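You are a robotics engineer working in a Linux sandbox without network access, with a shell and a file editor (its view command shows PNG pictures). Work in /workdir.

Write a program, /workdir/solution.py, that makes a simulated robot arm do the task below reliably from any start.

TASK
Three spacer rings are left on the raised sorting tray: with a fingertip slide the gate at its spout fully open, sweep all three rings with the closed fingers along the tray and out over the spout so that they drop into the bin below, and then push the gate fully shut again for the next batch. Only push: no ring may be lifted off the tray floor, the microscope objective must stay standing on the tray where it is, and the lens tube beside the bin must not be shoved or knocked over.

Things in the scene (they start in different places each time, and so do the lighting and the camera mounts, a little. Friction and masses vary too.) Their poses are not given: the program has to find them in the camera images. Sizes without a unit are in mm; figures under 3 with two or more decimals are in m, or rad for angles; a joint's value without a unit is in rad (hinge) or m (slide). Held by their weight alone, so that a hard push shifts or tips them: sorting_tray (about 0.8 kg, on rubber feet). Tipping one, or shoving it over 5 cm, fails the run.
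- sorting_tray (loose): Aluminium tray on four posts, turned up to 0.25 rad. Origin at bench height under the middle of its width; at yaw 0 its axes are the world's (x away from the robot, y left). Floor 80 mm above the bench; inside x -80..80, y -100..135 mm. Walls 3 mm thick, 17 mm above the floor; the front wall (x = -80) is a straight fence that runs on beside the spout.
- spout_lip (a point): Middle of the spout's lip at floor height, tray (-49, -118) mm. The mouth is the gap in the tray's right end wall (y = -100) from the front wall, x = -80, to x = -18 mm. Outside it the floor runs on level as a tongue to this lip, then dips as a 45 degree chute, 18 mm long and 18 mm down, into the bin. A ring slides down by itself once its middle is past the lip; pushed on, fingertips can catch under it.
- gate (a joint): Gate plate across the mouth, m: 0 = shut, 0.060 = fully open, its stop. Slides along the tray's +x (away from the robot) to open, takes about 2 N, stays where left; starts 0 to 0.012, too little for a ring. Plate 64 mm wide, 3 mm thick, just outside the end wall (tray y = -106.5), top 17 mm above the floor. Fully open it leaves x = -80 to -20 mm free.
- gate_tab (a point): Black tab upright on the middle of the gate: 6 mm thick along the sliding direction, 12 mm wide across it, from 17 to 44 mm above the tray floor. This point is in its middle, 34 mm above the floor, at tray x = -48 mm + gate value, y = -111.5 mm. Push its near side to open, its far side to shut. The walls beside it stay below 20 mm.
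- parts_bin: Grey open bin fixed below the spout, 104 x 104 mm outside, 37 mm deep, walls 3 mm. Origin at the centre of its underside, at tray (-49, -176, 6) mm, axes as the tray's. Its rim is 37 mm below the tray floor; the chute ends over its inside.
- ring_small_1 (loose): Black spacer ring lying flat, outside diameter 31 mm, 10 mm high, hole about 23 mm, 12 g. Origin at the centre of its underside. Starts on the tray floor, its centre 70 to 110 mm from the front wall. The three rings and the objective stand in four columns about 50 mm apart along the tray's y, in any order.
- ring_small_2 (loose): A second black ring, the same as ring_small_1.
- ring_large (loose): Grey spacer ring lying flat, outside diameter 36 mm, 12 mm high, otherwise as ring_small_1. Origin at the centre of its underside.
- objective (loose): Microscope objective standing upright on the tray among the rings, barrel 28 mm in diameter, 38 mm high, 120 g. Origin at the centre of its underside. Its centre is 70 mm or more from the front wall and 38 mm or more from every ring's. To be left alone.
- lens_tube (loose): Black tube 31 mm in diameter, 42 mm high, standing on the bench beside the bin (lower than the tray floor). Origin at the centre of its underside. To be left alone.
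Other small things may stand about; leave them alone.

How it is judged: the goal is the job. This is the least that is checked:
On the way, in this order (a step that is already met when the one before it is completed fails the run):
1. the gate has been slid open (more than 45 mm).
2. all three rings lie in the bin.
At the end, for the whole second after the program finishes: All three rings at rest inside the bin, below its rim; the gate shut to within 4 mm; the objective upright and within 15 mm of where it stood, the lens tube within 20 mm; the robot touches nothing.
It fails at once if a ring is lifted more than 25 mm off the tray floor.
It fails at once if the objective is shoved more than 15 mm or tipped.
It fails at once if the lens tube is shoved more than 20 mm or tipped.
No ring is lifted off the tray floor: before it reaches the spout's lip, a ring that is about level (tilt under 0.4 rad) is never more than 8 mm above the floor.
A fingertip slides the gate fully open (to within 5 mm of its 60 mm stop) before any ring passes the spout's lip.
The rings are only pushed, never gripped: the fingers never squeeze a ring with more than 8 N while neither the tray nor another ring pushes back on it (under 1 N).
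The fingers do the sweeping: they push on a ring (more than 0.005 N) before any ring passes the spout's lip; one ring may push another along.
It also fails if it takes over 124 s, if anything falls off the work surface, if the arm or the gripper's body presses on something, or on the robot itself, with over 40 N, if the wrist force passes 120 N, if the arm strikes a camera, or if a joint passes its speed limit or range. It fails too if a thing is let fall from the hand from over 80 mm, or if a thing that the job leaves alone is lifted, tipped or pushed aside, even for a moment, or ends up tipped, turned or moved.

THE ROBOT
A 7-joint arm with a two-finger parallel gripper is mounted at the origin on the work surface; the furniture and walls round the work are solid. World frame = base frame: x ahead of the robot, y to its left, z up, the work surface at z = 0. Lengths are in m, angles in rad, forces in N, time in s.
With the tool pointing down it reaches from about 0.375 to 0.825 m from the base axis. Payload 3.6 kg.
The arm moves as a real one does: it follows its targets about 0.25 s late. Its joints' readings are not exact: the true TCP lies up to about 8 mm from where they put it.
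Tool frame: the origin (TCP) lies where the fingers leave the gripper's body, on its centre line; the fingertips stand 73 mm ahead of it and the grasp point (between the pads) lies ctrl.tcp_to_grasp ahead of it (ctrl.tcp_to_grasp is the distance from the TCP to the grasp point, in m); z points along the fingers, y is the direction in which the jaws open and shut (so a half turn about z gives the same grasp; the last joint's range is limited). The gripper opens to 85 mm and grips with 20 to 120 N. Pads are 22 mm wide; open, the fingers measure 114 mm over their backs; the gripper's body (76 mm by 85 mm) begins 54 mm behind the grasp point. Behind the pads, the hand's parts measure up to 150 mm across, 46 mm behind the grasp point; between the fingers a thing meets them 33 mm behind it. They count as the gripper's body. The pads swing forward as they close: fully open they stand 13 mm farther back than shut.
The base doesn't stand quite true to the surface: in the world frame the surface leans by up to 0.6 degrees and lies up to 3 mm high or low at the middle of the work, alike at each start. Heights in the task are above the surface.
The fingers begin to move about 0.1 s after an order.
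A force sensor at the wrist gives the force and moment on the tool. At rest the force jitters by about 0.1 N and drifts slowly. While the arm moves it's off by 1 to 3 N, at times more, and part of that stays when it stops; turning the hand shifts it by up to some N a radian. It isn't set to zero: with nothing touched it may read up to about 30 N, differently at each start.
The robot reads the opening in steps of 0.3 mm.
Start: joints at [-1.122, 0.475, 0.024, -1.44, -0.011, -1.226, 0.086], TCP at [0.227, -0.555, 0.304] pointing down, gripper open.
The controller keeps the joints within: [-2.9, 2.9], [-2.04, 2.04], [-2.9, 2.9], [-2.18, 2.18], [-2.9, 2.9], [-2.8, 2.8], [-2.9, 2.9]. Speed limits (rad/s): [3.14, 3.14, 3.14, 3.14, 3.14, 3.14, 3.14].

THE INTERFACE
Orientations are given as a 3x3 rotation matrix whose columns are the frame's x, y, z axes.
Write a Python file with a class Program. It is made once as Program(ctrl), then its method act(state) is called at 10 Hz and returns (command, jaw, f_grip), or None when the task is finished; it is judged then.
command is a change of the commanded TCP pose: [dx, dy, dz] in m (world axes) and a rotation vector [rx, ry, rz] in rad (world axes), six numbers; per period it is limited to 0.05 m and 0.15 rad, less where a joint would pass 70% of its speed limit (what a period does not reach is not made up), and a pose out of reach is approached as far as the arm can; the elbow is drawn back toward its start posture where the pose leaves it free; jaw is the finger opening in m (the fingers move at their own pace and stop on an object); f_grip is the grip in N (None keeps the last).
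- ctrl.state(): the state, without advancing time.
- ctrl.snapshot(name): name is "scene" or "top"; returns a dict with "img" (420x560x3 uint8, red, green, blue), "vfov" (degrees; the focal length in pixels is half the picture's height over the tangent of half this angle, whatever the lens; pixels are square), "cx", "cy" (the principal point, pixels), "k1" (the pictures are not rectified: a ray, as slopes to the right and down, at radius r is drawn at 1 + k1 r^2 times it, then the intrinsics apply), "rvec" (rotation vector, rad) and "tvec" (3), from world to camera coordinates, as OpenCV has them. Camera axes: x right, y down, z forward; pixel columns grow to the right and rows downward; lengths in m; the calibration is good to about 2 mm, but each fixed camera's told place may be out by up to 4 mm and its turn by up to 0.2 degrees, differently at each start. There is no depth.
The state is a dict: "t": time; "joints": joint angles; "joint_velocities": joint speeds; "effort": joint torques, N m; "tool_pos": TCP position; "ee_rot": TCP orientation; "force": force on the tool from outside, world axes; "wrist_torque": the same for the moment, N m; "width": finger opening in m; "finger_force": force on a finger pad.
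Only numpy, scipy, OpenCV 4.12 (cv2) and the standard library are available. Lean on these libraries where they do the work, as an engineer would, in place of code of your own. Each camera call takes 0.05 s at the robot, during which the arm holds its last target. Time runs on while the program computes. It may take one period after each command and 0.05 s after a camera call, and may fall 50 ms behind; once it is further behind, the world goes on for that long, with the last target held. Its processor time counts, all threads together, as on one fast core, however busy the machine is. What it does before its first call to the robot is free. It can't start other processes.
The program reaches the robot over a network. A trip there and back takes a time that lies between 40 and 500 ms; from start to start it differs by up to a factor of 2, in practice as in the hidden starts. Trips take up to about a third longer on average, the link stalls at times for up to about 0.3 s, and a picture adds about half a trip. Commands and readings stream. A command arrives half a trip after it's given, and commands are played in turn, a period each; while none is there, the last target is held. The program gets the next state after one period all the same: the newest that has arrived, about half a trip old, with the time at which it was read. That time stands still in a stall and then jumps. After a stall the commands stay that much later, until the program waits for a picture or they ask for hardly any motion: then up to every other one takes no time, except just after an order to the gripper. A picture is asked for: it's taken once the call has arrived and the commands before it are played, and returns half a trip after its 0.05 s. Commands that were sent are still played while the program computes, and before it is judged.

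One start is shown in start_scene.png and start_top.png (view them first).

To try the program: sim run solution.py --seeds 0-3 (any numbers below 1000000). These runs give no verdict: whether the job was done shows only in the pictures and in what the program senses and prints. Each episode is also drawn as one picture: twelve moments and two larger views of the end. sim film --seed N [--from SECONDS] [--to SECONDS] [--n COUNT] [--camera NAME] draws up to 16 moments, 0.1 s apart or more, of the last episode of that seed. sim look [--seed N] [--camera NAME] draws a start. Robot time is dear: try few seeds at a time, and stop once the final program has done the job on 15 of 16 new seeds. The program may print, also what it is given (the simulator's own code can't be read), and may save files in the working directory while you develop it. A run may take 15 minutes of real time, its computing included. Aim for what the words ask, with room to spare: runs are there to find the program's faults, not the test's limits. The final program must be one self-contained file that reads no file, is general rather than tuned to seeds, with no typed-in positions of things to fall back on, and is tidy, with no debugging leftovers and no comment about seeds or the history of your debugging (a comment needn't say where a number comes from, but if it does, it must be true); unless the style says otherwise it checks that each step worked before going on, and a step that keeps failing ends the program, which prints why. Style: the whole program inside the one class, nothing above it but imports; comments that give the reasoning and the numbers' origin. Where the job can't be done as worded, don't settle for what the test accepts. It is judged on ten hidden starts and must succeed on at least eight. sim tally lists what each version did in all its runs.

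View /workdir/start_scene.png

View /workdir/start_top.png

```bash
cd /workdir; ls -la; sim --help; sim run --help; sim look --help; sim film --help; nproc; python3 -c "import matplotlib"
```

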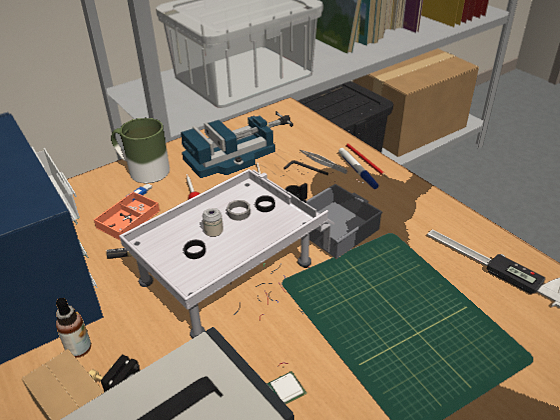

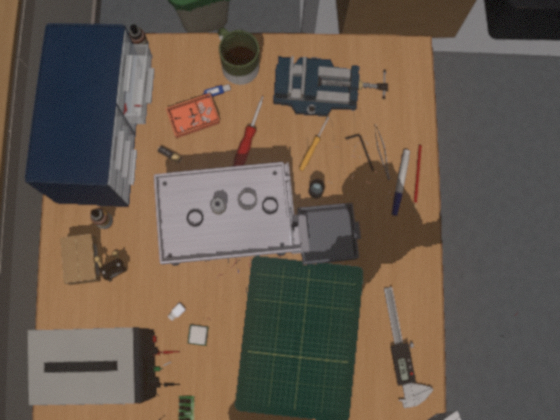

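```text
total 740
drwxr-xr-x  3 agent agent   4096 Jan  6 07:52 .
drwxr-xr-x 23 root  root    4096 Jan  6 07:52 ..
drwxr-xr-x  2 agent agent   4096 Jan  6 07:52 pics
-rw-r--r--  1 agent agent 406556 Jan  1  1970 start_scene.png
-rw-r--r--  1 agent agent 334538 Jan  1  1970 start_top.png
usage: sim [-h] {run,look,film,tally} ...

positional arguments:
  {run,look,film,tally}

options:
  -h, --help            show this help message and exit
usage: sim run [-h] [--seeds SEEDS] [--film] program

positional arguments:
  program

options:
  -h, --help     show this help message and exit
  --seeds SEEDS
  --film
usage: sim look [-h] [--seed SEED] [--camera CAMERA]

options:
  -h, --help       show this help message and exit
  --seed SEED
  --camera CAMERA
usage: sim film [-h] [--seed SEED] [--from START] [--to STOP] [--n N]
                [--camera CAMERA]

options:
  -h, --help       show this help message and exit
  --seed SEED
  --from START
  --to STOP
  --n N
  --camera CAMERA
4
Traceback (most recent call last):
  File "<string>", line 1, in <module>
    import matplotlib
ModuleNotFoundError: No module named 'matplotlib'
```

```bash
cd /workdir; mkdir -p data; cat > cap.py <<'E'
import numpy as np, pickle, time, os
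class Program:
    def __init__(s, ctrl):
        s.c=ctrl
        d={'top':[ctrl.snapshot('top') for _ in range(3)],'scene':[ctrl.snapshot('scene') for _ in range(2)],'state':ctrl.state()}
        n=len(os.listdir('data'))
        pickle.dump(d,open('data/c%02d.pkl'%n,'wb'))
        print(n,ctrl.tcp_to_grasp,[a for a in dir(ctrl) if a[0]!='_'])
        for k in('top','scene'): print({a:b for a,b in d[k][0].items() if a!='img'})
        print(d['state'])
    def act(s,st): return None
E
sim run cap.py --seeds 0-7; ls pics data; sim tally
```

```text
seed 0: ran (3.22 s)
  peaks (forces smoothed over 0.04 s; joint_speed as a share of its limit): {'wrist_N': 0.01, 'joint_speed': 0.0}
  printed:
    2 0.0539 ['MotionError', 'snapshot', 'state', 'tcp_to_grasp']
    {'vfov': 32.5016175008888, 'cx': 268.35614564727734, 'cy': 207.82718476424608, 'k1': -0.20787429139819216, 'rvec': array([ 2.13499721, -2.12496453,  0.20104689]), 'tvec': array([0.00509777, 0.58495743, 1.30199329])}
    {'vfov': 40.815289032184594, 'cx': 279.93720853753194, 'cy': 202.61657718008678, 'k1': -0.013692907137502607, 'rvec': array([ 1.09292933, -2.27337435,  1.08190125]), 'tvec': array([0.32167025, 0.3432455 , 0.55418316])}
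    {'t': 1.8167, 'joints': array([-1.12440218,  0.47551304,  0.02641859, -1.44029428, -0.00813583,
           -1.22404442,  0.08453843]), 'joint_velocities': array([ 1.69845870e-04,  5.11462190e-04,  7.00920049e-04, -1.79566752e-03,
           -9.79465740e-05, -1.44434262e-03, -2.73367778e-04]), 'effort': array([-1.58835288e-01, -4.84760686e+01, -2.39000133e+00,  1.89756249e+01,
           -1.24777558e+00,  7.88170677e-02, -3.58917293e-02]), 'tool_pos': array([ 0.2279921 , -0.5555642 ,  0.30355072]), 'ee_rot': array([[ 3.78796380e-01, -9.25467500e-01,  4.81751394e-03],
           [-9.25478781e-01, -3.78799317e-01,  3.22794757e-04],
           [ 1.52613493e-03, -4.58078042e-03, -9.99988344e-01]]), 'force': array([  6.43785912,  11.74944606, -20.13691932]), 'wrist_torque': array([ 0.37391902, -0.01859192,  0.10899668]), 'finger_force': 0.0, 'width': 0.08539999999999999}
seed 1: ran (3.18 s)
  peaks (forces smoothed over 0.04 s; joint_speed as a share of its limit): {'wrist_N': 0.01, 'joint_speed': 0.0}
  printed:
    1 0.0539 ['MotionError', 'snapshot', 'state', 'tcp_to_grasp']
    {'vfov': 32.5016175008888, 'cx': 268.35614564727734, 'cy': 207.82718476424608, 'k1': -0.20787429139819216, 'rvec': array([ 2.12560875, -2.16502769,  0.18066521]), 'tvec': array([-0.00191539,  0.55446107,  1.31278077])}
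    {'vfov': 40.815289032184594, 'cx': 279.93720853753194, 'cy': 202.61657718008678, 'k1': -0.013692907137502607, 'rvec': array([ 1.15801993, -2.23525833,  1.07784114]), 'tvec': array([0.34488489, 0.36349716, 0.5455356 ])}
    {'t': 1.75, 'joints': array([-1.12439197,  0.47552753,  0.02647226, -1.44029934, -0.00814147,
           -1.22400766,  0.08451475]), 'joint_velocities': array([ 0.00012243,  0.00220846, -0.00129714,  0.00029213, -0.0009965 ,
           -0.00155257,  0.00093741]), 'effort': array([-1.63817161e-01, -4.84745253e+01, -2.43406503e+00,  1.89244663e+01,
           -1.21500314e+00,  7.51000880e-02,  1.80856653e-02]), 'tool_pos': array([ 0.22802699, -0.55556232,  0.30353787]), 'ee_rot': array([[ 3.78873531e-01, -9.25435785e-01,  4.84311887e-03],
           [-9.25447172e-01, -3.78876538e-01,  3.16116730e-04],
           [ 1.54239838e-03, -4.60181893e-03, -9.99988222e-01]]), 'force': array([  1.69884929, -11.39566275,  -4.94693056]), 'wrist_torque': array([ 0.02015396, -0.00439348,  0.01182221]), 'finger_force': 0.0, 'width': 0.08539999999999999}
seed 2: ran (3.63 s)
  peaks (forces smoothed over 0.04 s; joint_speed as a share of its limit): {'wrist_N': 0.01, 'joint_speed': 0.0}
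  printed:
    3 0.0539 ['MotionError', 'snapshot', 'state', 'tcp_to_grasp']
    {'vfov': 32.5016175008888, 'cx': 268.35614564727734, 'cy': 207.82718476424608, 'k1': -0.20787429139819216, 'rvec': array([ 2.09886867, -2.1604475 ,  0.18763018]), 'tvec': array([0.01173557, 0.5686195 , 1.33091568])}
    {'vfov': 40.815289032184594, 'cx': 279.93720853753194, 'cy': 202.61657718008678, 'k1': -0.013692907137502607, 'rvec': array([ 1.14966103, -2.2537975 ,  1.0820162 ]), 'tvec': array([0.31092314, 0.36033862, 0.55997629])}
    {'t': 2.15, 'joints': array([-1.12442186,  0.47547264,  0.02641503, -1.44030598, -0.0081175 ,
           -1.22406513,  0.08448404]), 'joint_velocities': array([-1.58869828e-03,  1.30121175e-03,  5.07389887e-04,  1.31491574e-04,
           -2.09404538e-05, -1.02523727e-03, -6.30832336e-05]), 'effort': array([-1.52221759e-01, -4.84693770e+01, -2.40522946e+00,  1.89684052e+01,
           -1.25273046e+00,  8.64572120e-02,  2.06425522e-02]), 'tool_pos': array([ 0.22797776, -0.55555645,  0.30356979]), 'ee_rot': array([[ 3.78820022e-01, -9.25457737e-01,  4.83412039e-03],
           [-9.25469092e-01, -3.78822987e-01,  3.22260127e-04],
           [ 1.53303780e-03, -4.59590760e-03, -9.99988264e-01]]), 'force': array([ -0.49862933,  -4.83469145, -17.39917942]), 'wrist_torque': array([ 0.1191914 , -0.25345791,  0.06477055]), 'finger_force': 0.0, 'width': 0.08539999999999999}
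seed 3: ran (2.93 s)
  peaks (forces smoothed over 0.04 s; joint_speed as a share of its limit): {'wrist_N': 0.01, 'joint_speed': 0.0}
  printed:
    0 0.0539 ['MotionError', 'snapshot', 'state', 'tcp_to_grasp']
    {'vfov': 32.5016175008888, 'cx': 268.35614564727734, 'cy': 207.82718476424608, 'k1': -0.20787429139819216, 'rvec': array([ 2.12298895, -2.14964458,  0.17535476]), 'tvec': array([0.00390255, 0.56735747, 1.33050125])}
    {'vfov': 40.815289032184594, 'cx': 279.93720853753194, 'cy': 202.61657718008678, 'k1': -0.013692907137502607, 'rvec': array([ 1.19129674, -2.23363227,  1.08615576]), 'tvec': array([0.31982601, 0.37463923, 0.55817958])}
    {'t': 1.55, 'joints': array([-1.1243734 ,  0.47551105,  0.02643785, -1.44026861, -0.00813166,
           -1.22405826,  0.08450546]), 'joint_velocities': array([-0.00238779,  0.00126886,  0.00155773, -0.00172525,  0.00095975,
            0.00087209,  0.00281519]), 'effort': array([-9.61037931e-02, -4.84699821e+01, -2.40368643e+00,  1.89626209e+01,
           -1.21309535e+00,  7.00674857e-02,  3.59045331e-02]), 'tool_pos': array([ 0.2280212 , -0.55556012,  0.30356035]), 'ee_rot': array([[ 3.78867810e-01, -9.25438169e-01,  4.83511671e-03],
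           [-9.25449520e-01, -3.78870804e-01,  3.16250214e-04],
           [ 1.53921454e-03, -4.59447347e-03, -9.99988261e-01]]), 'force': array([ 5.76480878, -0.12575331,  0.71132958]), 'wrist_torque': array([-0.00551512, -0.07923788,  0.05502183]), 'finger_force': 0.0, 'width': 0.08539999999999999}
seed 4: ran (3.38 s)
  peaks (forces smoothed over 0.04 s; joint_speed as a share of its limit): {'wrist_N': 0.01, 'joint_speed': 0.0}
  printed:
    4 0.0539 ['MotionError', 'snapshot', 'state', 'tcp_to_grasp']
    {'vfov': 32.5016175008888, 'cx': 268.35614564727734, 'cy': 207.82718476424608, 'k1': -0.20787429139819216, 'rvec': array([ 2.09818768, -2.16301645,  0.20779528]), 'tvec': array([0.00281838, 0.59033769, 1.29482495])}
    {'vfov': 40.815289032184594, 'cx': 279.93720853753194, 'cy': 202.61657718008678, 'k1': -0.013692907137502607, 'rvec': array([ 1.14837879, -2.26849705,  1.07893453]), 'tvec': array([0.3340885 , 0.36468587, 0.57568979])}
    {'t': 1.9333, 'joints': array([-1.12441717,  0.47552842,  0.02644894, -1.44033809, -0.00814326,
           -1.22405045,  0.08447345]), 'joint_velocities': array([-1.27535869e-03,  1.53867991e-03, -5.83415871e-04, -1.31714941e-05,
            9.23384394e-04,  2.53626227e-03, -3.38677028e-03]), 'effort': array([-1.38772981e-01, -4.84909532e+01, -2.41447987e+00,  1.89288673e+01,
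           -1.20892626e+00,  1.01124943e-01, -2.73272179e-03]), 'tool_pos': array([ 0.22798983, -0.55554906,  0.30352407]), 'ee_rot': array([[ 3.78870482e-01, -9.25437285e-01,  4.79459899e-03],
           [-9.25448552e-01, -3.78873106e-01,  3.83975938e-04],
           [ 1.46119896e-03, -4.58263184e-03, -9.99988432e-01]]), 'force': array([-14.00463582,  -1.54508461,  -4.1552565 ]), 'wrist_torque': array([-0.05151162,  0.38815379,  0.09846259]), 'finger_force': 0.0, 'width': 0.08539999999999999}
seed 5: ran (3.17 s)
  peaks (forces smoothed over 0.04 s; joint_speed as a share of its limit): {'wrist_N': 0.01, 'joint_speed': 0.0}
  printed:
    5 0.0539 ['MotionError', 'snapshot', 'state', 'tcp_to_grasp']
    {'vfov': 32.5016175008888, 'cx': 268.35614564727734, 'cy': 207.82718476424608, 'k1': -0.20787429139819216, 'rvec': array([ 2.10735499, -2.14506393,  0.20832929]), 'tvec': array([0.00247043, 0.57648379, 1.32563605])}
    {'vfov': 40.815289032184594, 'cx': 279.93720853753194, 'cy': 202.61657718008678, 'k1': -0.013692907137502607, 'rvec': array([ 1.13033348, -2.21082709,  1.11253845]), 'tvec': array([0.34875964, 0.37063979, 0.54114749])}
    {'t': 1.7667, 'joints': array([-1.12438536,  0.4755204 ,  0.02642208, -1.44033148, -0.00814775,
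           -1.22401465,  0.0845528 ]), 'joint_velocities': array([-0.0014918 , -0.00124314, -0.00154551, -0.00107703, -0.00148889,
            0.00158178,  0.00173032]), 'effort': array([-1.20083741e-01, -4.84596022e+01, -2.36029214e+00,  1.88852531e+01,
           -1.21065976e+00,  3.32959298e-02,  1.31018564e-03]), 'tool_pos': array([ 0.22799813, -0.55555559,  0.30353289]), 'ee_rot': array([[ 3.78805557e-01, -9.25463822e-01,  4.80250396e-03],
           [-9.25475047e-01, -3.78808430e-01,  3.31770512e-04],
           [ 1.51218738e-03, -4.57027409e-03, -9.99988413e-01]]), 'force': array([  2.57780924, -14.55837727,  -2.7460175 ]), 'wrist_torque': array([-0.96565837, -0.09854083, -0.39734349]), 'finger_force': 0.0, 'width': 0.08539999999999999}
seed 6: ran (4.16 s)
  peaks (forces smoothed over 0.04 s; joint_speed as a share of its limit): {'wrist_N': 0.01, 'joint_speed': 0.0}
  printed:
    7 0.0539 ['MotionError', 'snapshot', 'state', 'tcp_to_grasp']
    {'vfov': 32.5016175008888, 'cx': 268.35614564727734, 'cy': 207.82718476424608, 'k1': -0.20787429139819216, 'rvec': array([ 2.15679476, -2.10749442,  0.18504987]), 'tvec': array([-0.02650352,  0.56320301,  1.3327971 ])}
    {'vfov': 40.815289032184594, 'cx': 279.93720853753194, 'cy': 202.61657718008678, 'k1': -0.013692907137502607, 'rvec': array([ 1.10710239, -2.26370321,  1.08351926]), 'tvec': array([0.35306063, 0.36603195, 0.56893185])}
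    {'t': 2.6833, 'joints': array([-1.12441242,  0.475486  ,  0.02640696, -1.44032174, -0.00814593,
           -1.22406844,  0.08447396]), 'joint_velocities': array([ 5.19031034e-04, -3.05081231e-03, -8.08078004e-04, -5.75223726e-05,
            7.80917035e-04, -3.64168393e-03, -1.46692206e-03]), 'effort': array([-1.37278871e-01, -4.84648105e+01, -2.39948436e+00,  1.89428163e+01,
           -1.23692204e+00,  9.13262273e-02,  5.07447040e-03]), 'tool_pos': array([ 0.22797074, -0.55555346,  0.30355775]), 'ee_rot': array([[ 3.78840593e-01, -9.25449532e-01,  4.79256108e-03],
           [-9.25460720e-01, -3.78843425e-01,  3.37558014e-04],
           [ 1.50323735e-03, -4.56320771e-03, -9.99988459e-01]]), 'force': array([-6.17868648, 15.94284485,  1.79598966]), 'wrist_torque': array([ 0.4912518 ,  0.25949855, -0.48736841]), 'finger_force': 0.0, 'width': 0.08539999999999999}
seed 7: ran (3.31 s)
  peaks (forces smoothed over 0.04 s; joint_speed as a share of its limit): {'wrist_N': 0.01, 'joint_speed': 0.0}
  printed:
    6 0.0539 ['MotionError', 'snapshot', 'state', 'tcp_to_grasp']
    {'vfov': 32.5016175008888, 'cx': 268.35614564727734, 'cy': 207.82718476424608, 'k1': -0.20787429139819216, 'rvec': array([ 2.13573895, -2.16594384,  0.20899848]), 'tvec': array([-0.02019828,  0.56379001,  1.30514471])}
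    {'vfov': 40.815289032184594, 'cx': 279.93720853753194, 'cy': 202.61657718008678, 'k1': -0.013692907137502607, 'rvec': array([ 1.12361638, -2.20646847,  1.12136977]), 'tvec': array([0.31979605, 0.36958408, 0.53922771])}
    {'t': 1.9, 'joints': array([-1.12443853,  0.47546436,  0.02648794, -1.44031545, -0.00810568,
           -1.22404719,  0.08447933]), 'joint_velocities': array([ 1.12088021e-03, -2.43520820e-03, -1.73830731e-03,  1.15124666e-04,
            8.28423762e-05, -6.75821368e-04,  1.73474770e-03]), 'effort': array([-1.51700569e-01, -4.84360158e+01, -2.40183009e+00,  1.89146551e+01,
           -1.25048947e+00,  1.44416078e-01,  3.30122399e-03]), 'tool_pos': array([ 0.22800735, -0.55554926,  0.30356712]), 'ee_rot': array([[ 3.78865214e-01, -9.25438988e-01,  4.88156059e-03],
           [-9.25450570e-01, -3.78868230e-01,  3.26955474e-04],
           [ 1.54689088e-03, -4.64151508e-03, -9.99988032e-01]]), 'force': array([  3.05756982, -10.96341138,   1.32932957]), 'wrist_torque': array([-0.26574763, -0.08991231, -0.10993894]), 'finger_force': 0.0, 'width': 0.08539999999999999}
8 run
data:
c00.pkl
c01.pkl
c02.pkl
c03.pkl
c04.pkl
c05.pkl
c06.pkl
c07.pkl

pics:
version 1, cap.py: 8 runs, on seeds 0-7; peak wrist force 0 N, highest fall 0 mm, largest shift of a thing to be left alone 0 mm
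The program as it stands hasn't run.
```

```bash
cd /workdir; cat > v.py <<'E'
import pickle,cv2,numpy as np
T=[];S=[]
for n in range(8):
    d=pickle.load(open('data/c%02d.pkl'%n,'rb'))
    T.append(cv2.resize(d['top'][0]['img'][120:310,130:400,::-1],None,fx=3,fy=3,interpolation=cv2.INTER_CUBIC))
    S.append(cv2.resize(d['scene'][0]['img'][140:340,100:420,::-1],None,fx=3,fy=3,interpolation=cv2.INTER_CUBIC))
    for k in('top','scene'):
        R=cv2.Rodrigues(d[k][0]['rvec'])[0];print(k,(-R.T@d[k][0]['tvec']).round(3),np.std(d[k][0]['img'].astype(float)-d[k][1]['img']))
cv2.imwrite('T.png',np.vstack([np.hstack(T[i:i+2]) for i in range(0,8,2)]))
cv2.imwrite('S.png',np.vstack([np.hstack(S[i:i+2]) for i in range(0,8,2)]))
E
python3 v.py
```

View /workdir/T.png

View /workdir/S.png

```text
top [ 3.430e-01 -1.000e-03  1.405e+00] 2.6383048916168623
scene [0.024 0.389 0.634] 2.241728302915342
top [0.343 0.006 1.383] 2.6131907379591186
scene [0.035 0.397 0.624] 2.115895153185396
top [0.341 0.017 1.386] 2.6193299053470676
scene [0.019 0.379 0.62 ] 2.0133671640248836
top [ 3.28e-01 -1.00e-03  1.41e+00] 2.6217428207785054
scene [0.015 0.377 0.63 ] 2.1413898154490107
top [0.345 0.004 1.381] 2.7681572819611984
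scene [0.031 0.4   0.644] 2.1194750709011996
top [0.319 0.005 1.41 ] 2.802593746788568
scene [0.025 0.406 0.622] 2.2211874137910583
top [0.345 0.016 1.379] 2.885225850179698
scene [0.006 0.384 0.618] 2.0981290465768763
top [ 0.328 -0.014  1.41 ] 2.806086275792411
scene [0.036 0.406 0.645] 2.0653128189128895
```

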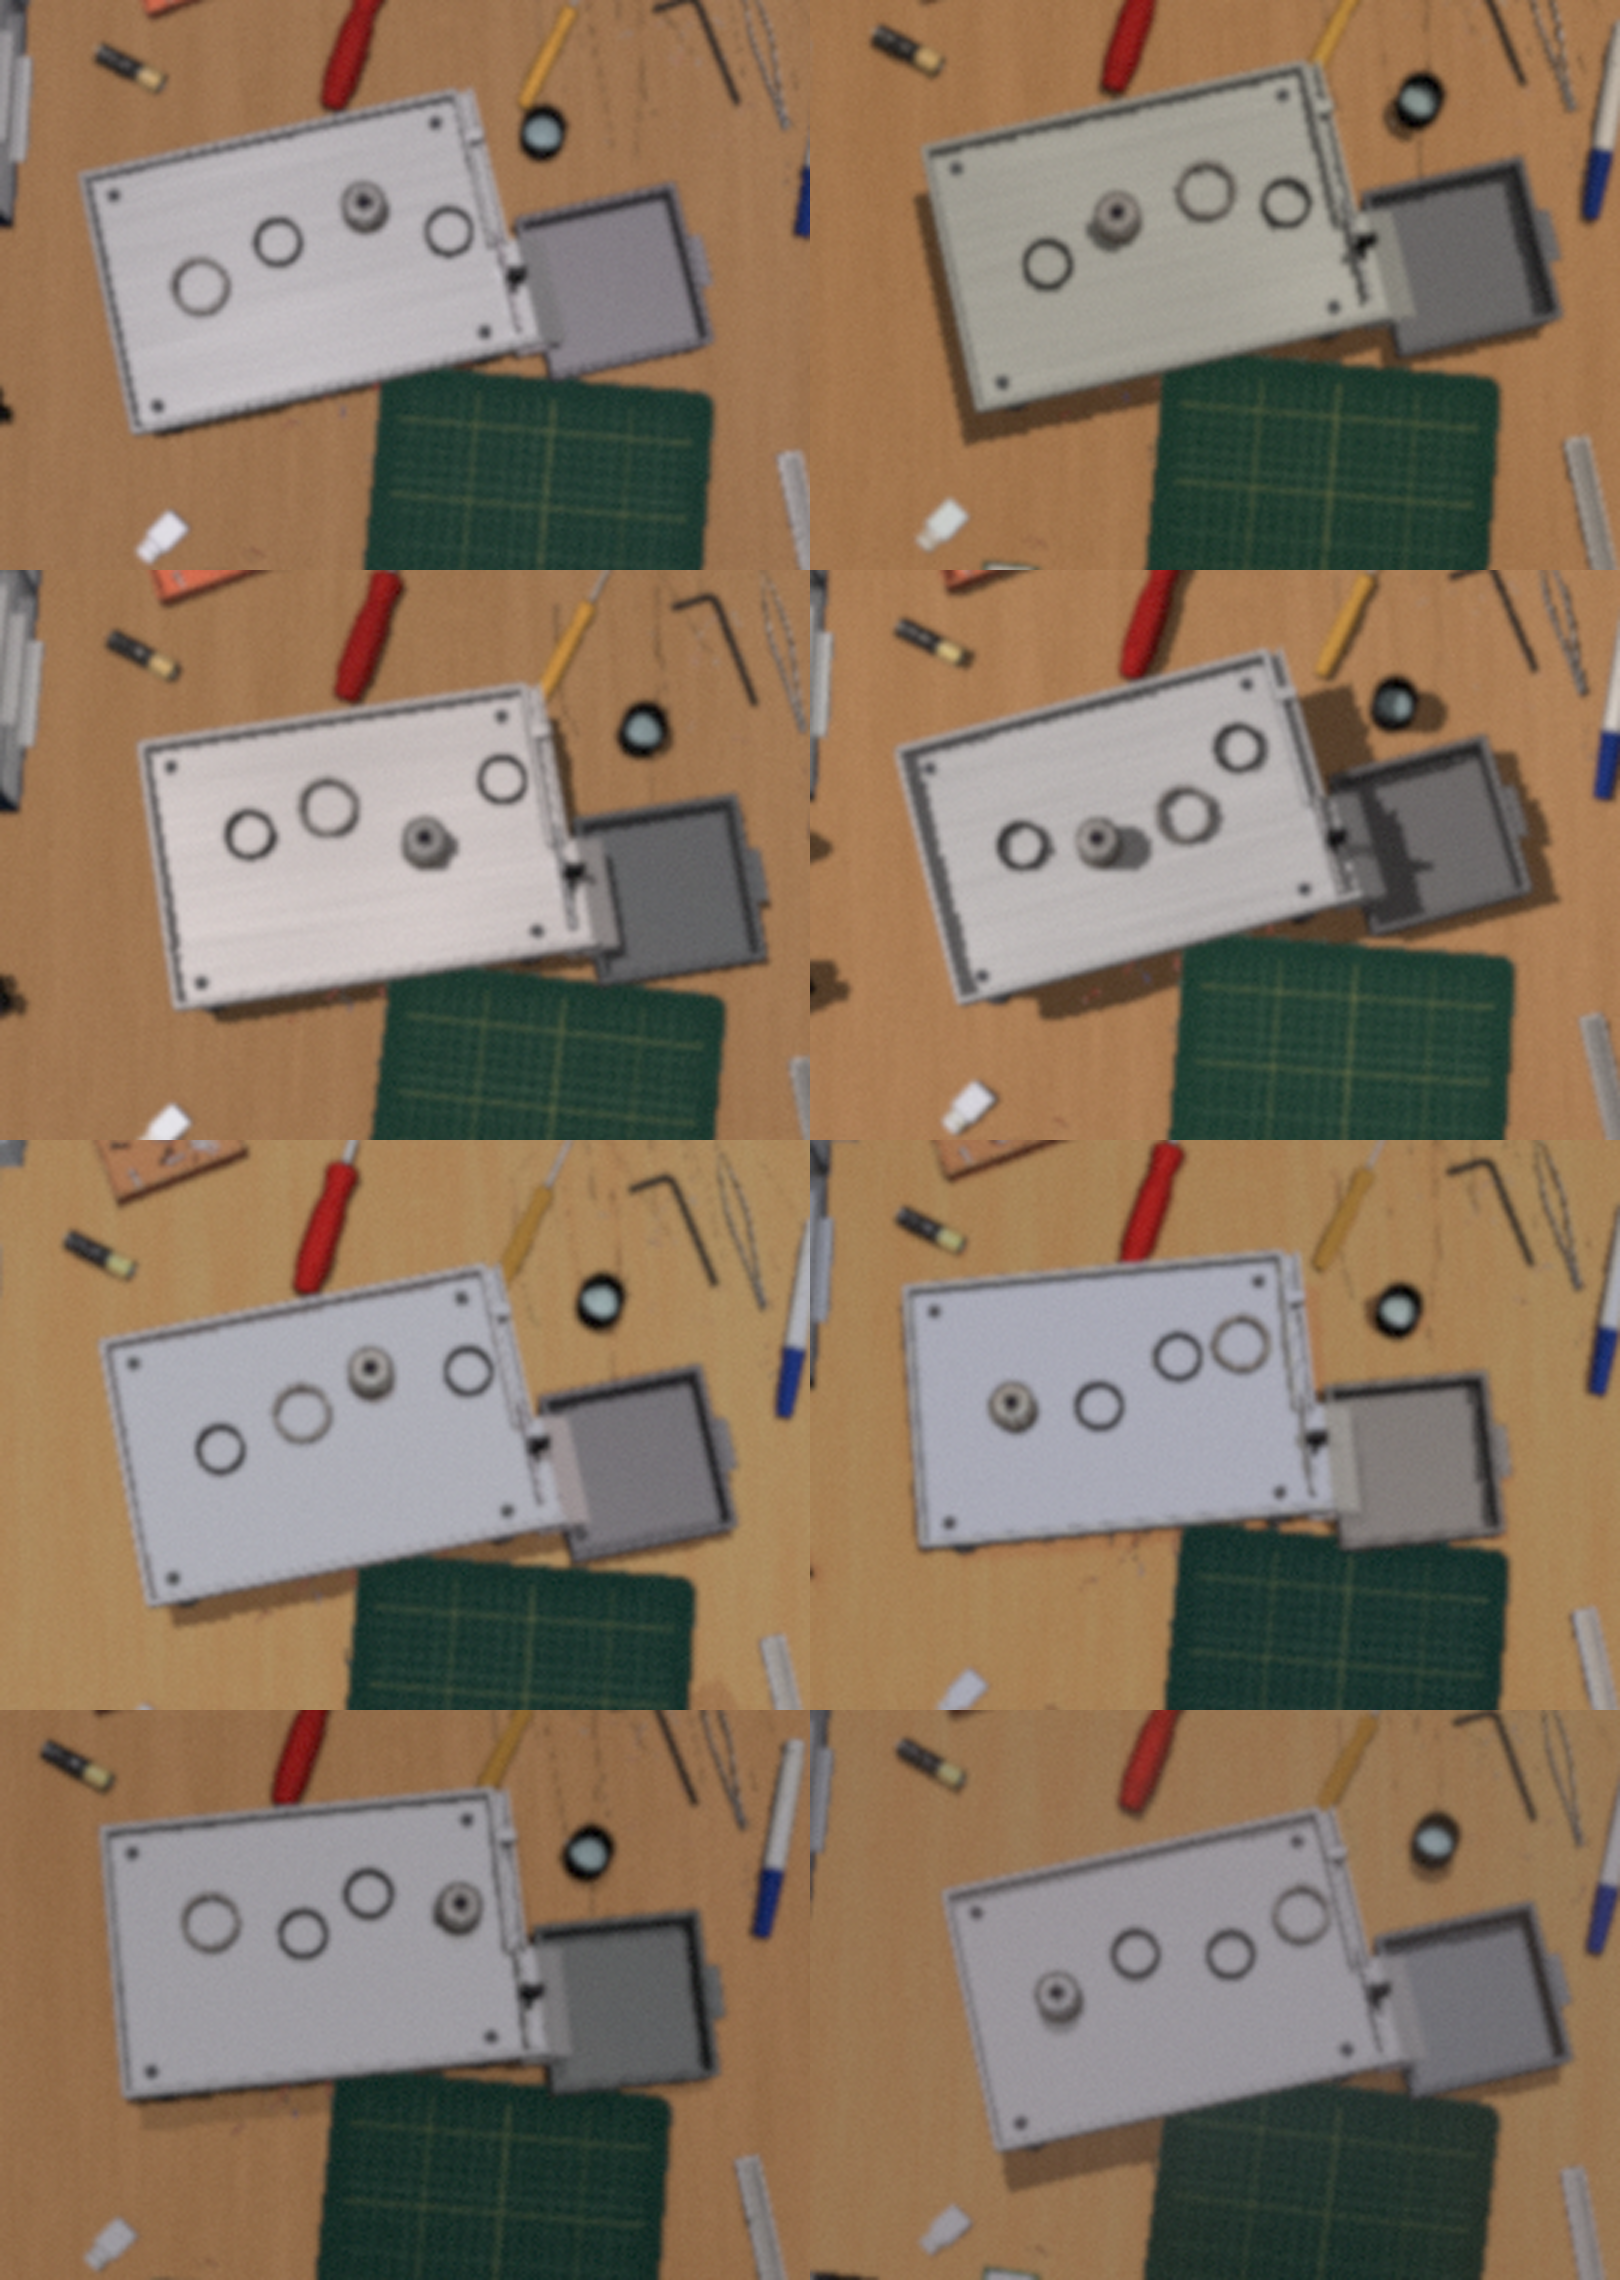

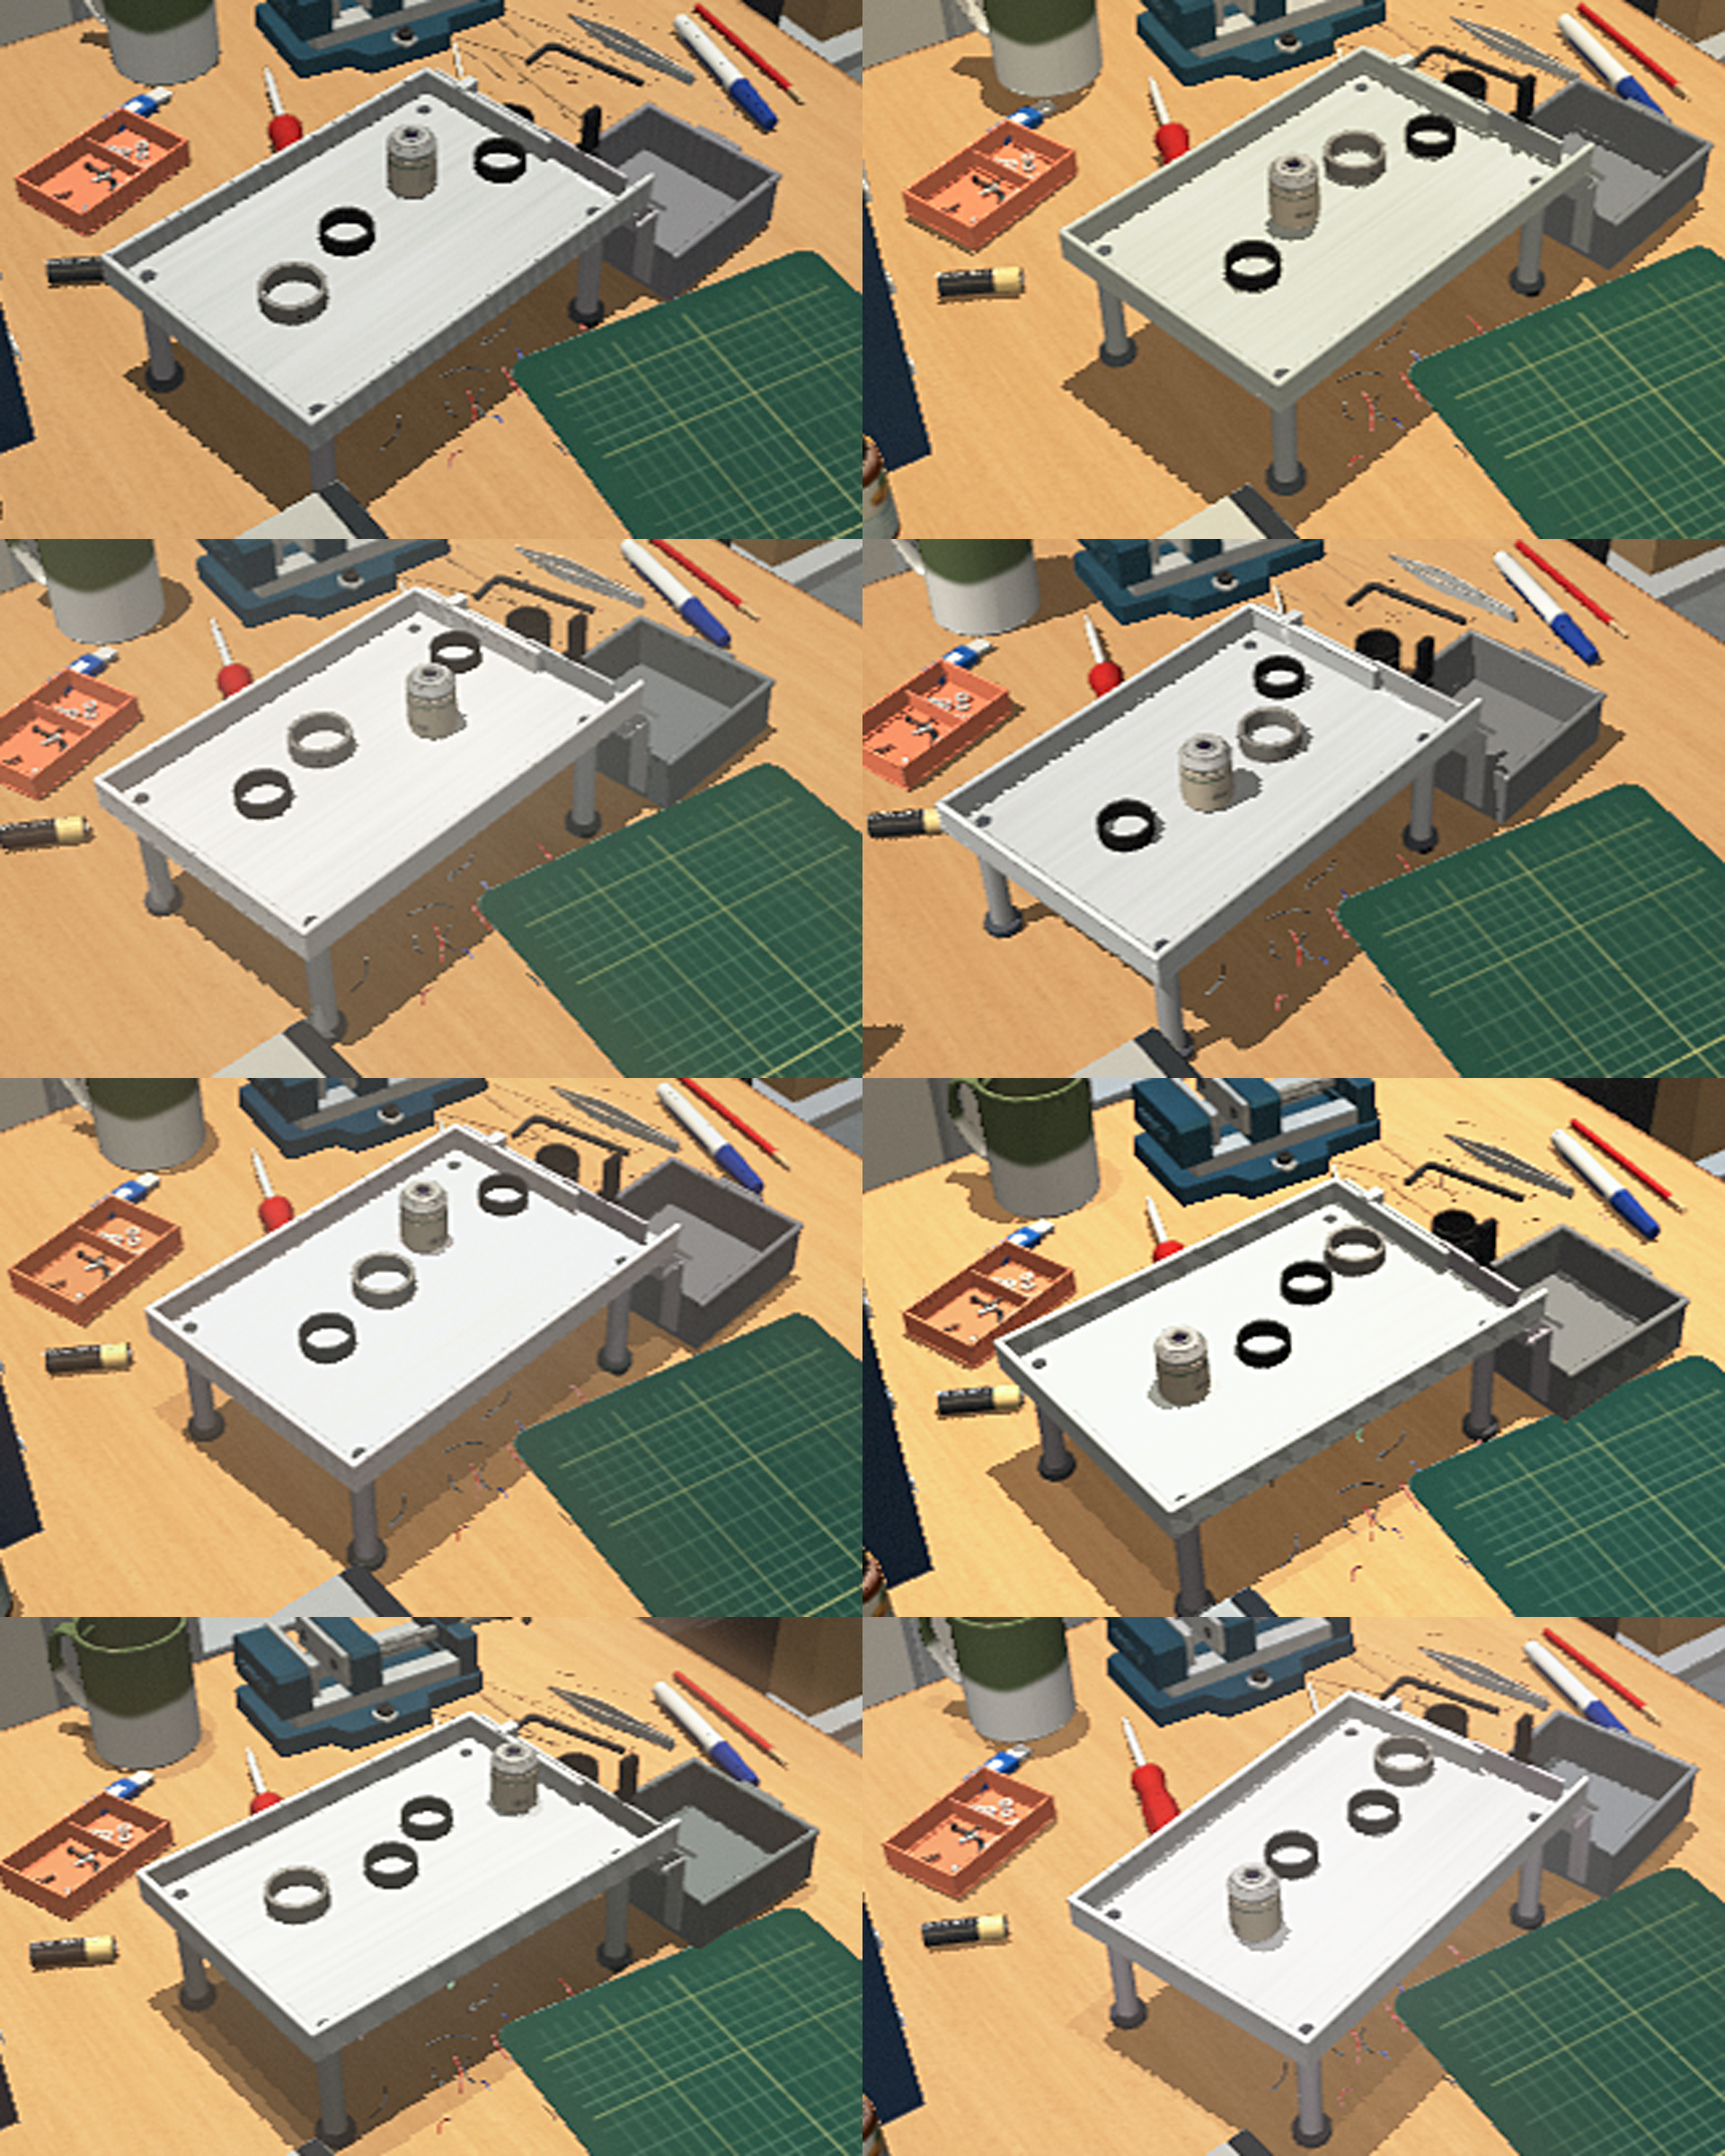

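```bash
cd /workdir; cat > p.py <<'E'
import pickle,cv2,numpy as np
from scipy import ndimage as ndi, optimize as opt
def proj(s,P):
    P=np.asarray(P,float);R=cv2.Rodrigues(s['rvec'])[0];c=P@R.T+s['tvec'];u=c[...,:2]/c[...,2:]
    f=210/np.tan(np.radians(s['vfov'])/2)
    return u*(1+s['k1']*(u**2).sum(-1,keepdims=True))*f+[s['cx'],s['cy']]
def w(pose,P):
    c,s=np.cos(pose[2]),np.sin(pose[2]);return np.asarray(P)@np.array([[c,s,0],[-s,c,0],[0,0,1]])+[pose[0],pose[1],0]
def rect(s,img,pose,xs,ys,z):
    X,Y=np.meshgrid(xs,ys,indexing='ij');p=proj(s,w(pose,np.stack([X,Y,X*0+z],-1))).astype('f4')
    return cv2.remap(img,p[...,0],p[...,1],cv2.INTER_CUBIC)
def coarse(s):
    best=(-1,)
    for yaw in np.arange(-.3,.31,.03):
        xs=np.arange(-.3,.3,.003);im=rect(s,s['img'][...,2],(.6,0,yaw),xs,xs,.097).astype('f4')
        t=np.zeros((55+10,80+10),'f4');t[5:-5,5:-5]=1
        r=cv2.matchTemplate(im,t,cv2.TM_CCOEFF_NORMED);i,j=np.unravel_index(r.argmax(),r.shape)
        if r.max()>best[0]: best=(r.max(),*w((.6,0,yaw),[xs[i]+32*.003,xs[j]+44.5*.003-.0175,0])[:2],yaw)
    return best
if __name__=='__main__':
  O=[]
  for n in range(8):
    d=pickle.load(open('data/c%02d.pkl'%n,'rb'));s=d['top'][0];img=np.mean([k['img'] for k in d['top']],0).astype('f4')
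    b=coarse(s);pose=np.array(b[1:])
    B=img[...,2]
    def cost(p):
        t=np.linspace(0,1,60);e=0
        for a,bb,nn in [((-.083,-.09),(-.083,.13),(-1,0)),((.083,-.09),(.083,.13),(1,0)),((-.08,.138),(.08,.138),(0,1))]:
            q=np.outer(1-t,a)+np.outer(t,bb)
            for sg in(1,-1):
                u=proj(s,w(p,np.c_[q+sg*.001*np.array(nn),t*0+.097]));e+=sg*ndi.map_coordinates(B,u.T[::-1],order=3).mean()
        return e
    pose=opt.minimize(cost,pose,method='Nelder-Mead',options=dict(initial_simplex=pose+np.vstack([[0,0,0],np.diag([.002,.002,.02])]),xatol=1e-5)).x
    out=[]
    for sx,sy in[(-.068,-.088),(.068,-.088),(-.068,.123),(.068,.123)]:
        g=np.arange(-.006,.006,.0001);im=ndi.gaussian_filter(rect(s,img.mean(2),pose,sx+g,sy+g,.08),10);i,j=np.unravel_index(im[20:-20,20:-20].argmin(),(80,80));out+=[sx+g[i+20],sy+g[j+20]]
    print(np.round(b,3),pose.round(4),(np.array(out)*1e3).round(1))
    O.append(rect(s,img,pose,np.arange(.1,-.11,-.0005),np.arange(.15,-.24,-.0005),.08)[...,::-1])
  cv2.imwrite('T.png',np.vstack([np.hstack(O[i:i+2]) for i in range(0,8,2)]))
E
python3 p.py
```

View /workdir/T.png

```text
[0.834 0.568 0.047 0.21 ] [0.5688 0.0471 0.2128] [-67.4 -84.1  68.6 -84.1 -68.  126.9  67.9 126.9]
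[0.786 0.569 0.021 0.18 ] [0.5699 0.0224 0.2081] [-67.9 -86.8  67.9 -86.6 -68.1 119.9  67.9 119.9]
[0.817 0.575 0.023 0.15 ] [0.5754 0.0222 0.1611] [-68.5 -84.1  68.1 -84.1 -68.  126.9  68.2 126.9]
[0.768 0.576 0.036 0.24 ] [0.5766 0.0355 0.2371] [-67.1 -92.   66.1 -92.  -68.5 126.9  65.9 126.9]
[0.809 0.571 0.027 0.18 ] [0.5701 0.0288 0.1715] [-67.7 -86.2  67.7 -86.3 -67.5 120.   67.8 120. ]
[0.812 0.576 0.049 0.06 ] [0.5764 0.0514 0.0768] [-67.8 -86.2  67.9 -86.1 -67.8 120.4  67.9 120.2]
[0.808 0.577 0.018 0.09 ] [0.5789 0.0209 0.0914] [-68.  -86.9  67.9 -87.3 -67.9 120.1  68.2 120. ]
[0.803 0.557 0.01  0.24 ] [0.5574 0.0118 0.247 ] [-68.1 -87.1  68.1 -87.2 -68.1 120.2  68.2 119.9]
[ WARN:0@19.219] global loadsave.cpp:1063 imwrite_ Unsupported depth image for selected encoder is fallbacked to CV_8U.
```

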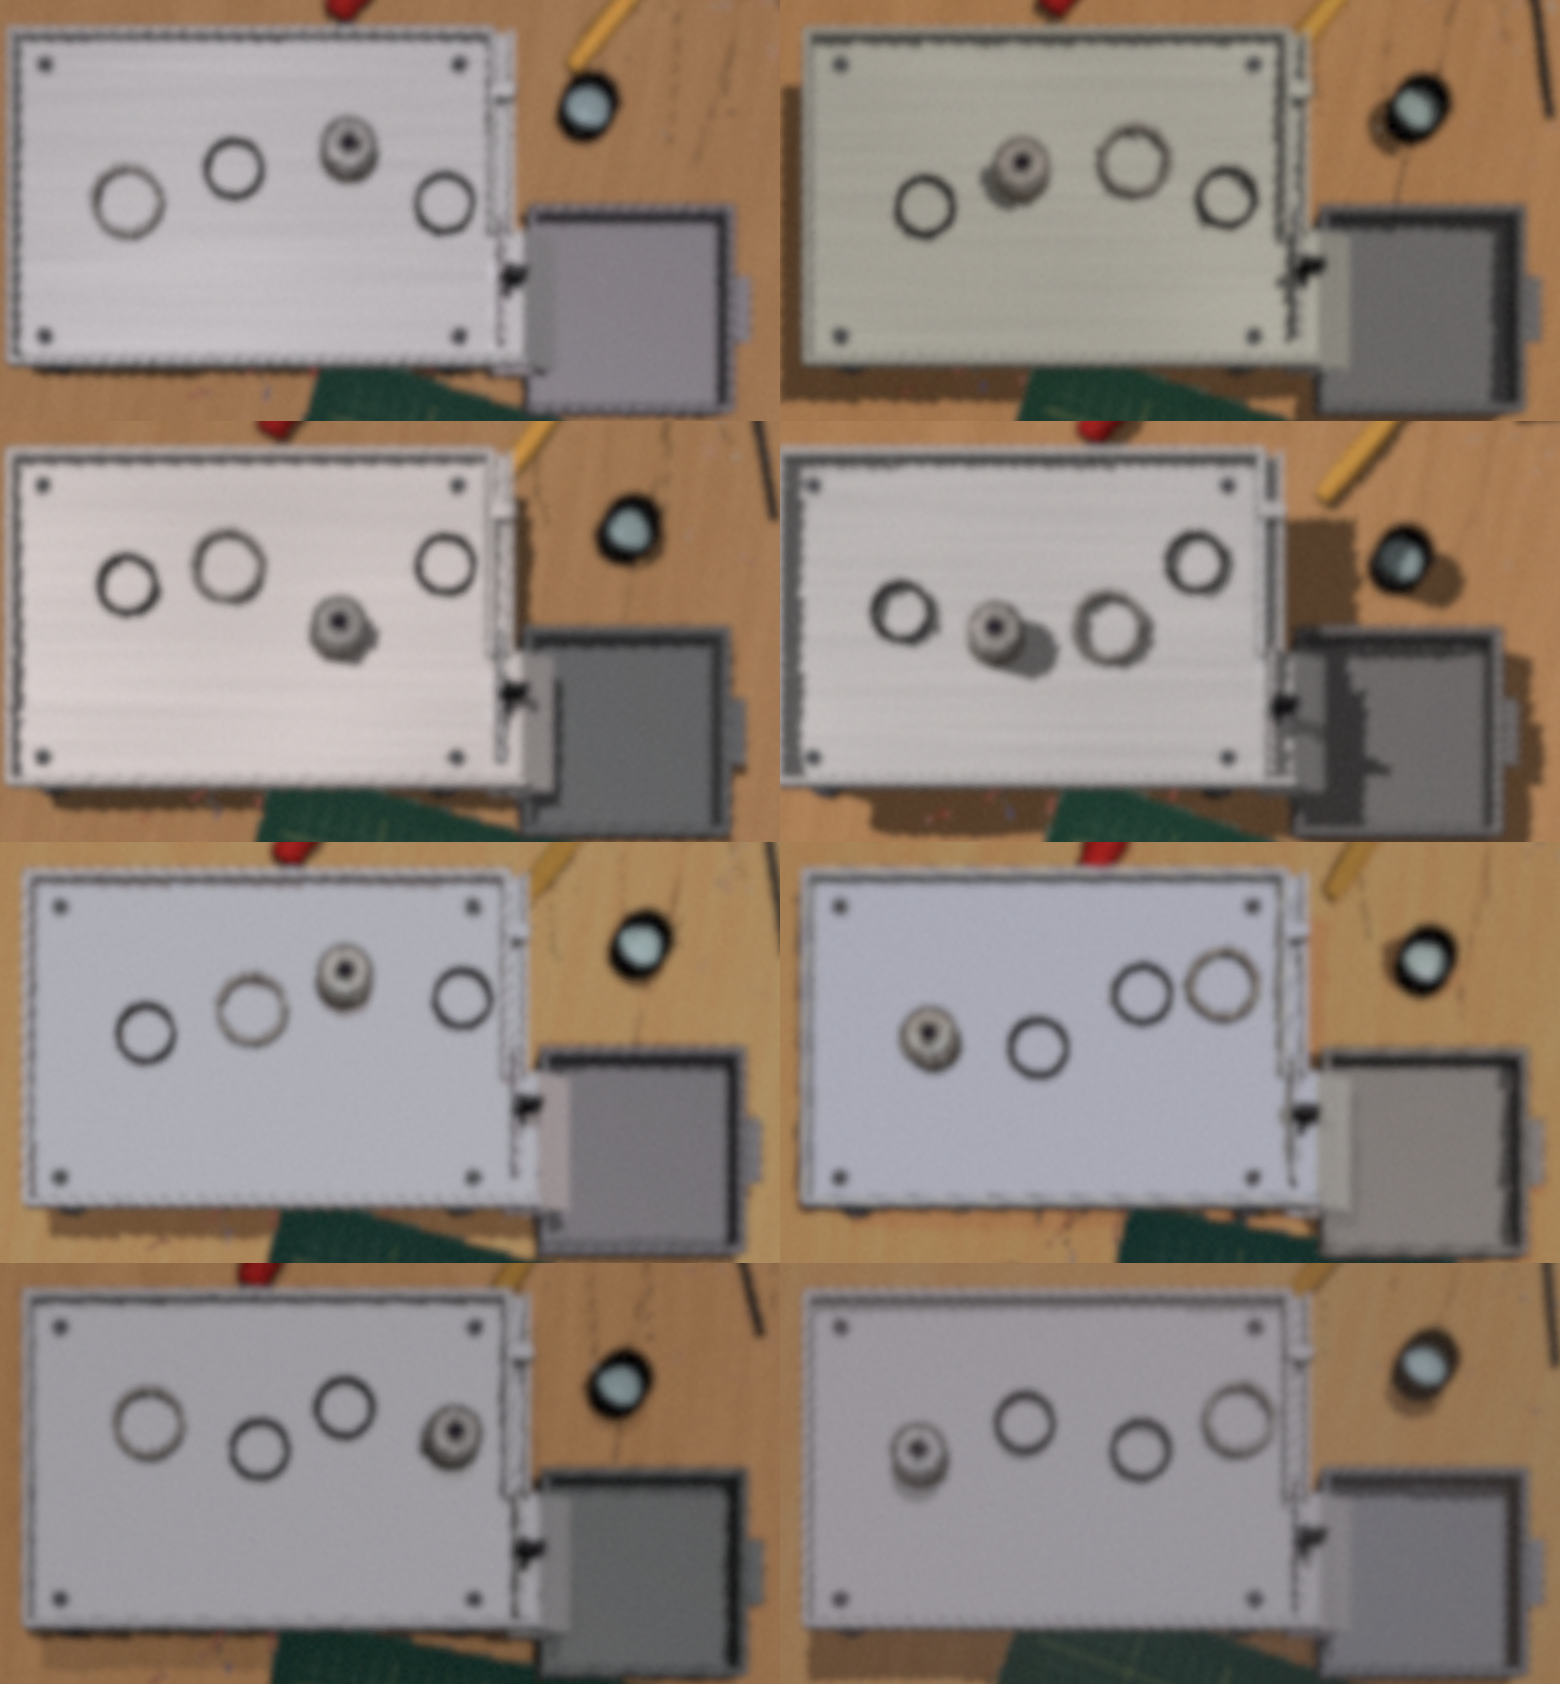

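```bash
cd /workdir; cat > ex1.py <<'E'
import numpy as np, pickle, os, cv2
from scipy import ndimage as ndi
from scipy.spatial.transform import Rotation as Rot
exec(open('/workdir/p.py').read().split("if __name__")[0])
def screws(s,pose):
    S=np.array([(-.068,-.0865),(.068,-.0865),(-.068,.1205),(.068,.1205)]);Q=[]
    for sx,sy in S:
        g=np.arange(-.014,.014,.00025);im=rect(s,s['img'].mean(2).astype('f4'),pose,sx+g,sy+g,.08)
        im=ndi.gaussian_filter(im,6)-ndi.gaussian_filter(im,14);i,j=np.unravel_index(im[26:-26,26:-26].argmin(),(len(g)-52,)*2);Q.append(w(pose,[sx+g[i+26],sy+g[j+26],0])[:2])
    Q=np.array(Q);a=(S-S.mean(0))@[1,1j];b=(Q-Q.mean(0))@[1,1j];y=np.angle((b*a.conj()).sum())
    return np.r_[Q.mean(0)-w((0,0,y),[*S.mean(0),0])[:2],y]
class Program:
    def __init__(s, ctrl):
        s.c=ctrl;s.log=[];s.pics=[];s.g=s.run();s.jaw=0.
    def snap(s,n):
        k=s.c.snapshot(n);s.pics.append((n,k,s.c.state(),s.p.copy()));return k
    def act(s,st):
        s.st=st
        try: c=next(s.g)
        except StopIteration:
            pickle.dump((s.log,s.pics,s.pose),open('data/e_%d.pkl'%int(s.pose[0]*1e5),'wb'));print(s.pose);return None
        s.log.append((st,s.p.copy(),s.tag));return c,s.jaw,20
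    def move(s,P,yaw,v=.2):
        p=w(s.pose,P)+[0,0,.08+.073];R=Rot.from_euler('z',s.pose[2]+yaw)*Rot.from_euler('x',np.pi)
        d=p-s.p;r=(R*s.R.inv()).as_rotvec();n=int(max(np.linalg.norm(d)/v,np.linalg.norm(r)/1.,.3)*15)+1
        u=np.linspace(0,1,n+1);u=3*u*u-2*u**3
        for k in np.diff(u): s.p=s.p+k*d;yield np.r_[k*d,k*r]
        s.R=R
    def wait(s,n):
        for _ in range(n): yield np.zeros(6)
    def probe(s,d,v,th,mx):
        yield from s.wait(10);f0=s.st['force'];d=w((0,0,s.pose[2]),d)
        for k in range(int(mx/v*10)):
            if -(s.st['force']-f0)@d>th:break
            s.p=s.p+d*v/10;yield np.r_[d*v/10,0,0,0]
        yield from s.wait(8)
        for k in range(10):
            s.p=s.p-d*.0006;yield np.r_[-d*.0006,0,0,0]
    def run(s):
        s.tag='go';s.p=s.st['tool_pos'].copy();s.R=Rot.from_matrix(s.st['ee_rot'])
        t=s.snap('top');s.snap('scene');s.pose=screws(t,np.array(coarse(t)[1:]))
        yield from s.move([-.05,.04,.1],0,.25)
        yield from s.move([-.05,.04,.025],0,.1)
        yield from s.wait(8);s.snap('scene');s.snap('top')
        s.tag='z';yield from s.probe([0,0,-1],.008,3,.04)
        yield from s.wait(5);s.snap('scene')
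        z=s.p[2]-.153+.002
        s.tag='x';yield from s.probe([-1,0,0],.005,2.5,.035)
        s.tag='m';yield from s.move([-.05,.095,z],0,.1)
        yield from s.wait(5);s.snap('scene')
        s.tag='y';yield from s.probe([0,1,0],.006,2.5,.05)
        s.tag='m';yield from s.move([-.05,.11,z],0,.1)
        yield from s.move([-.05,.11,z],np.pi/2,.1)
        yield from s.wait(8);s.snap('scene')
        yield from s.move([-.05,.11,z+.05],np.pi/2,.1)
        yield from s.move([-.05,.11,z+.05],np.pi/2-.6,.1)
        yield from s.wait(8);s.snap('scene')
        yield from s.move([-.05,.11,z+.05],np.pi/2-.6-np.pi/2,.1)
        yield from s.wait(8);s.snap('scene')
        yield from s.move([-.2,-.2,.1],0,.2)
        yield from s.wait(8);s.snap('scene');s.snap('top')
E
sim run ex1.py --seeds 0; ls pics data
```

```text
seed 0: ran (51.58 s, 0.12 s of it while the program computed)
  peaks (forces smoothed over 0.04 s; joint_speed as a share of its limit): {'wrist_N': 40.36, 'joint_speed': 0.27}
  printed:
    [0.57407843 0.02971038 0.1571684 ]
seed 0 drawn, picture: /workdir/pics/film_9_0.png
1 run
data:
c00.pkl
c01.pkl
c02.pkl
c03.pkl
c04.pkl
c05.pkl
c06.pkl
c07.pkl
e_57407.pkl

pics:
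film_9_0.png
```

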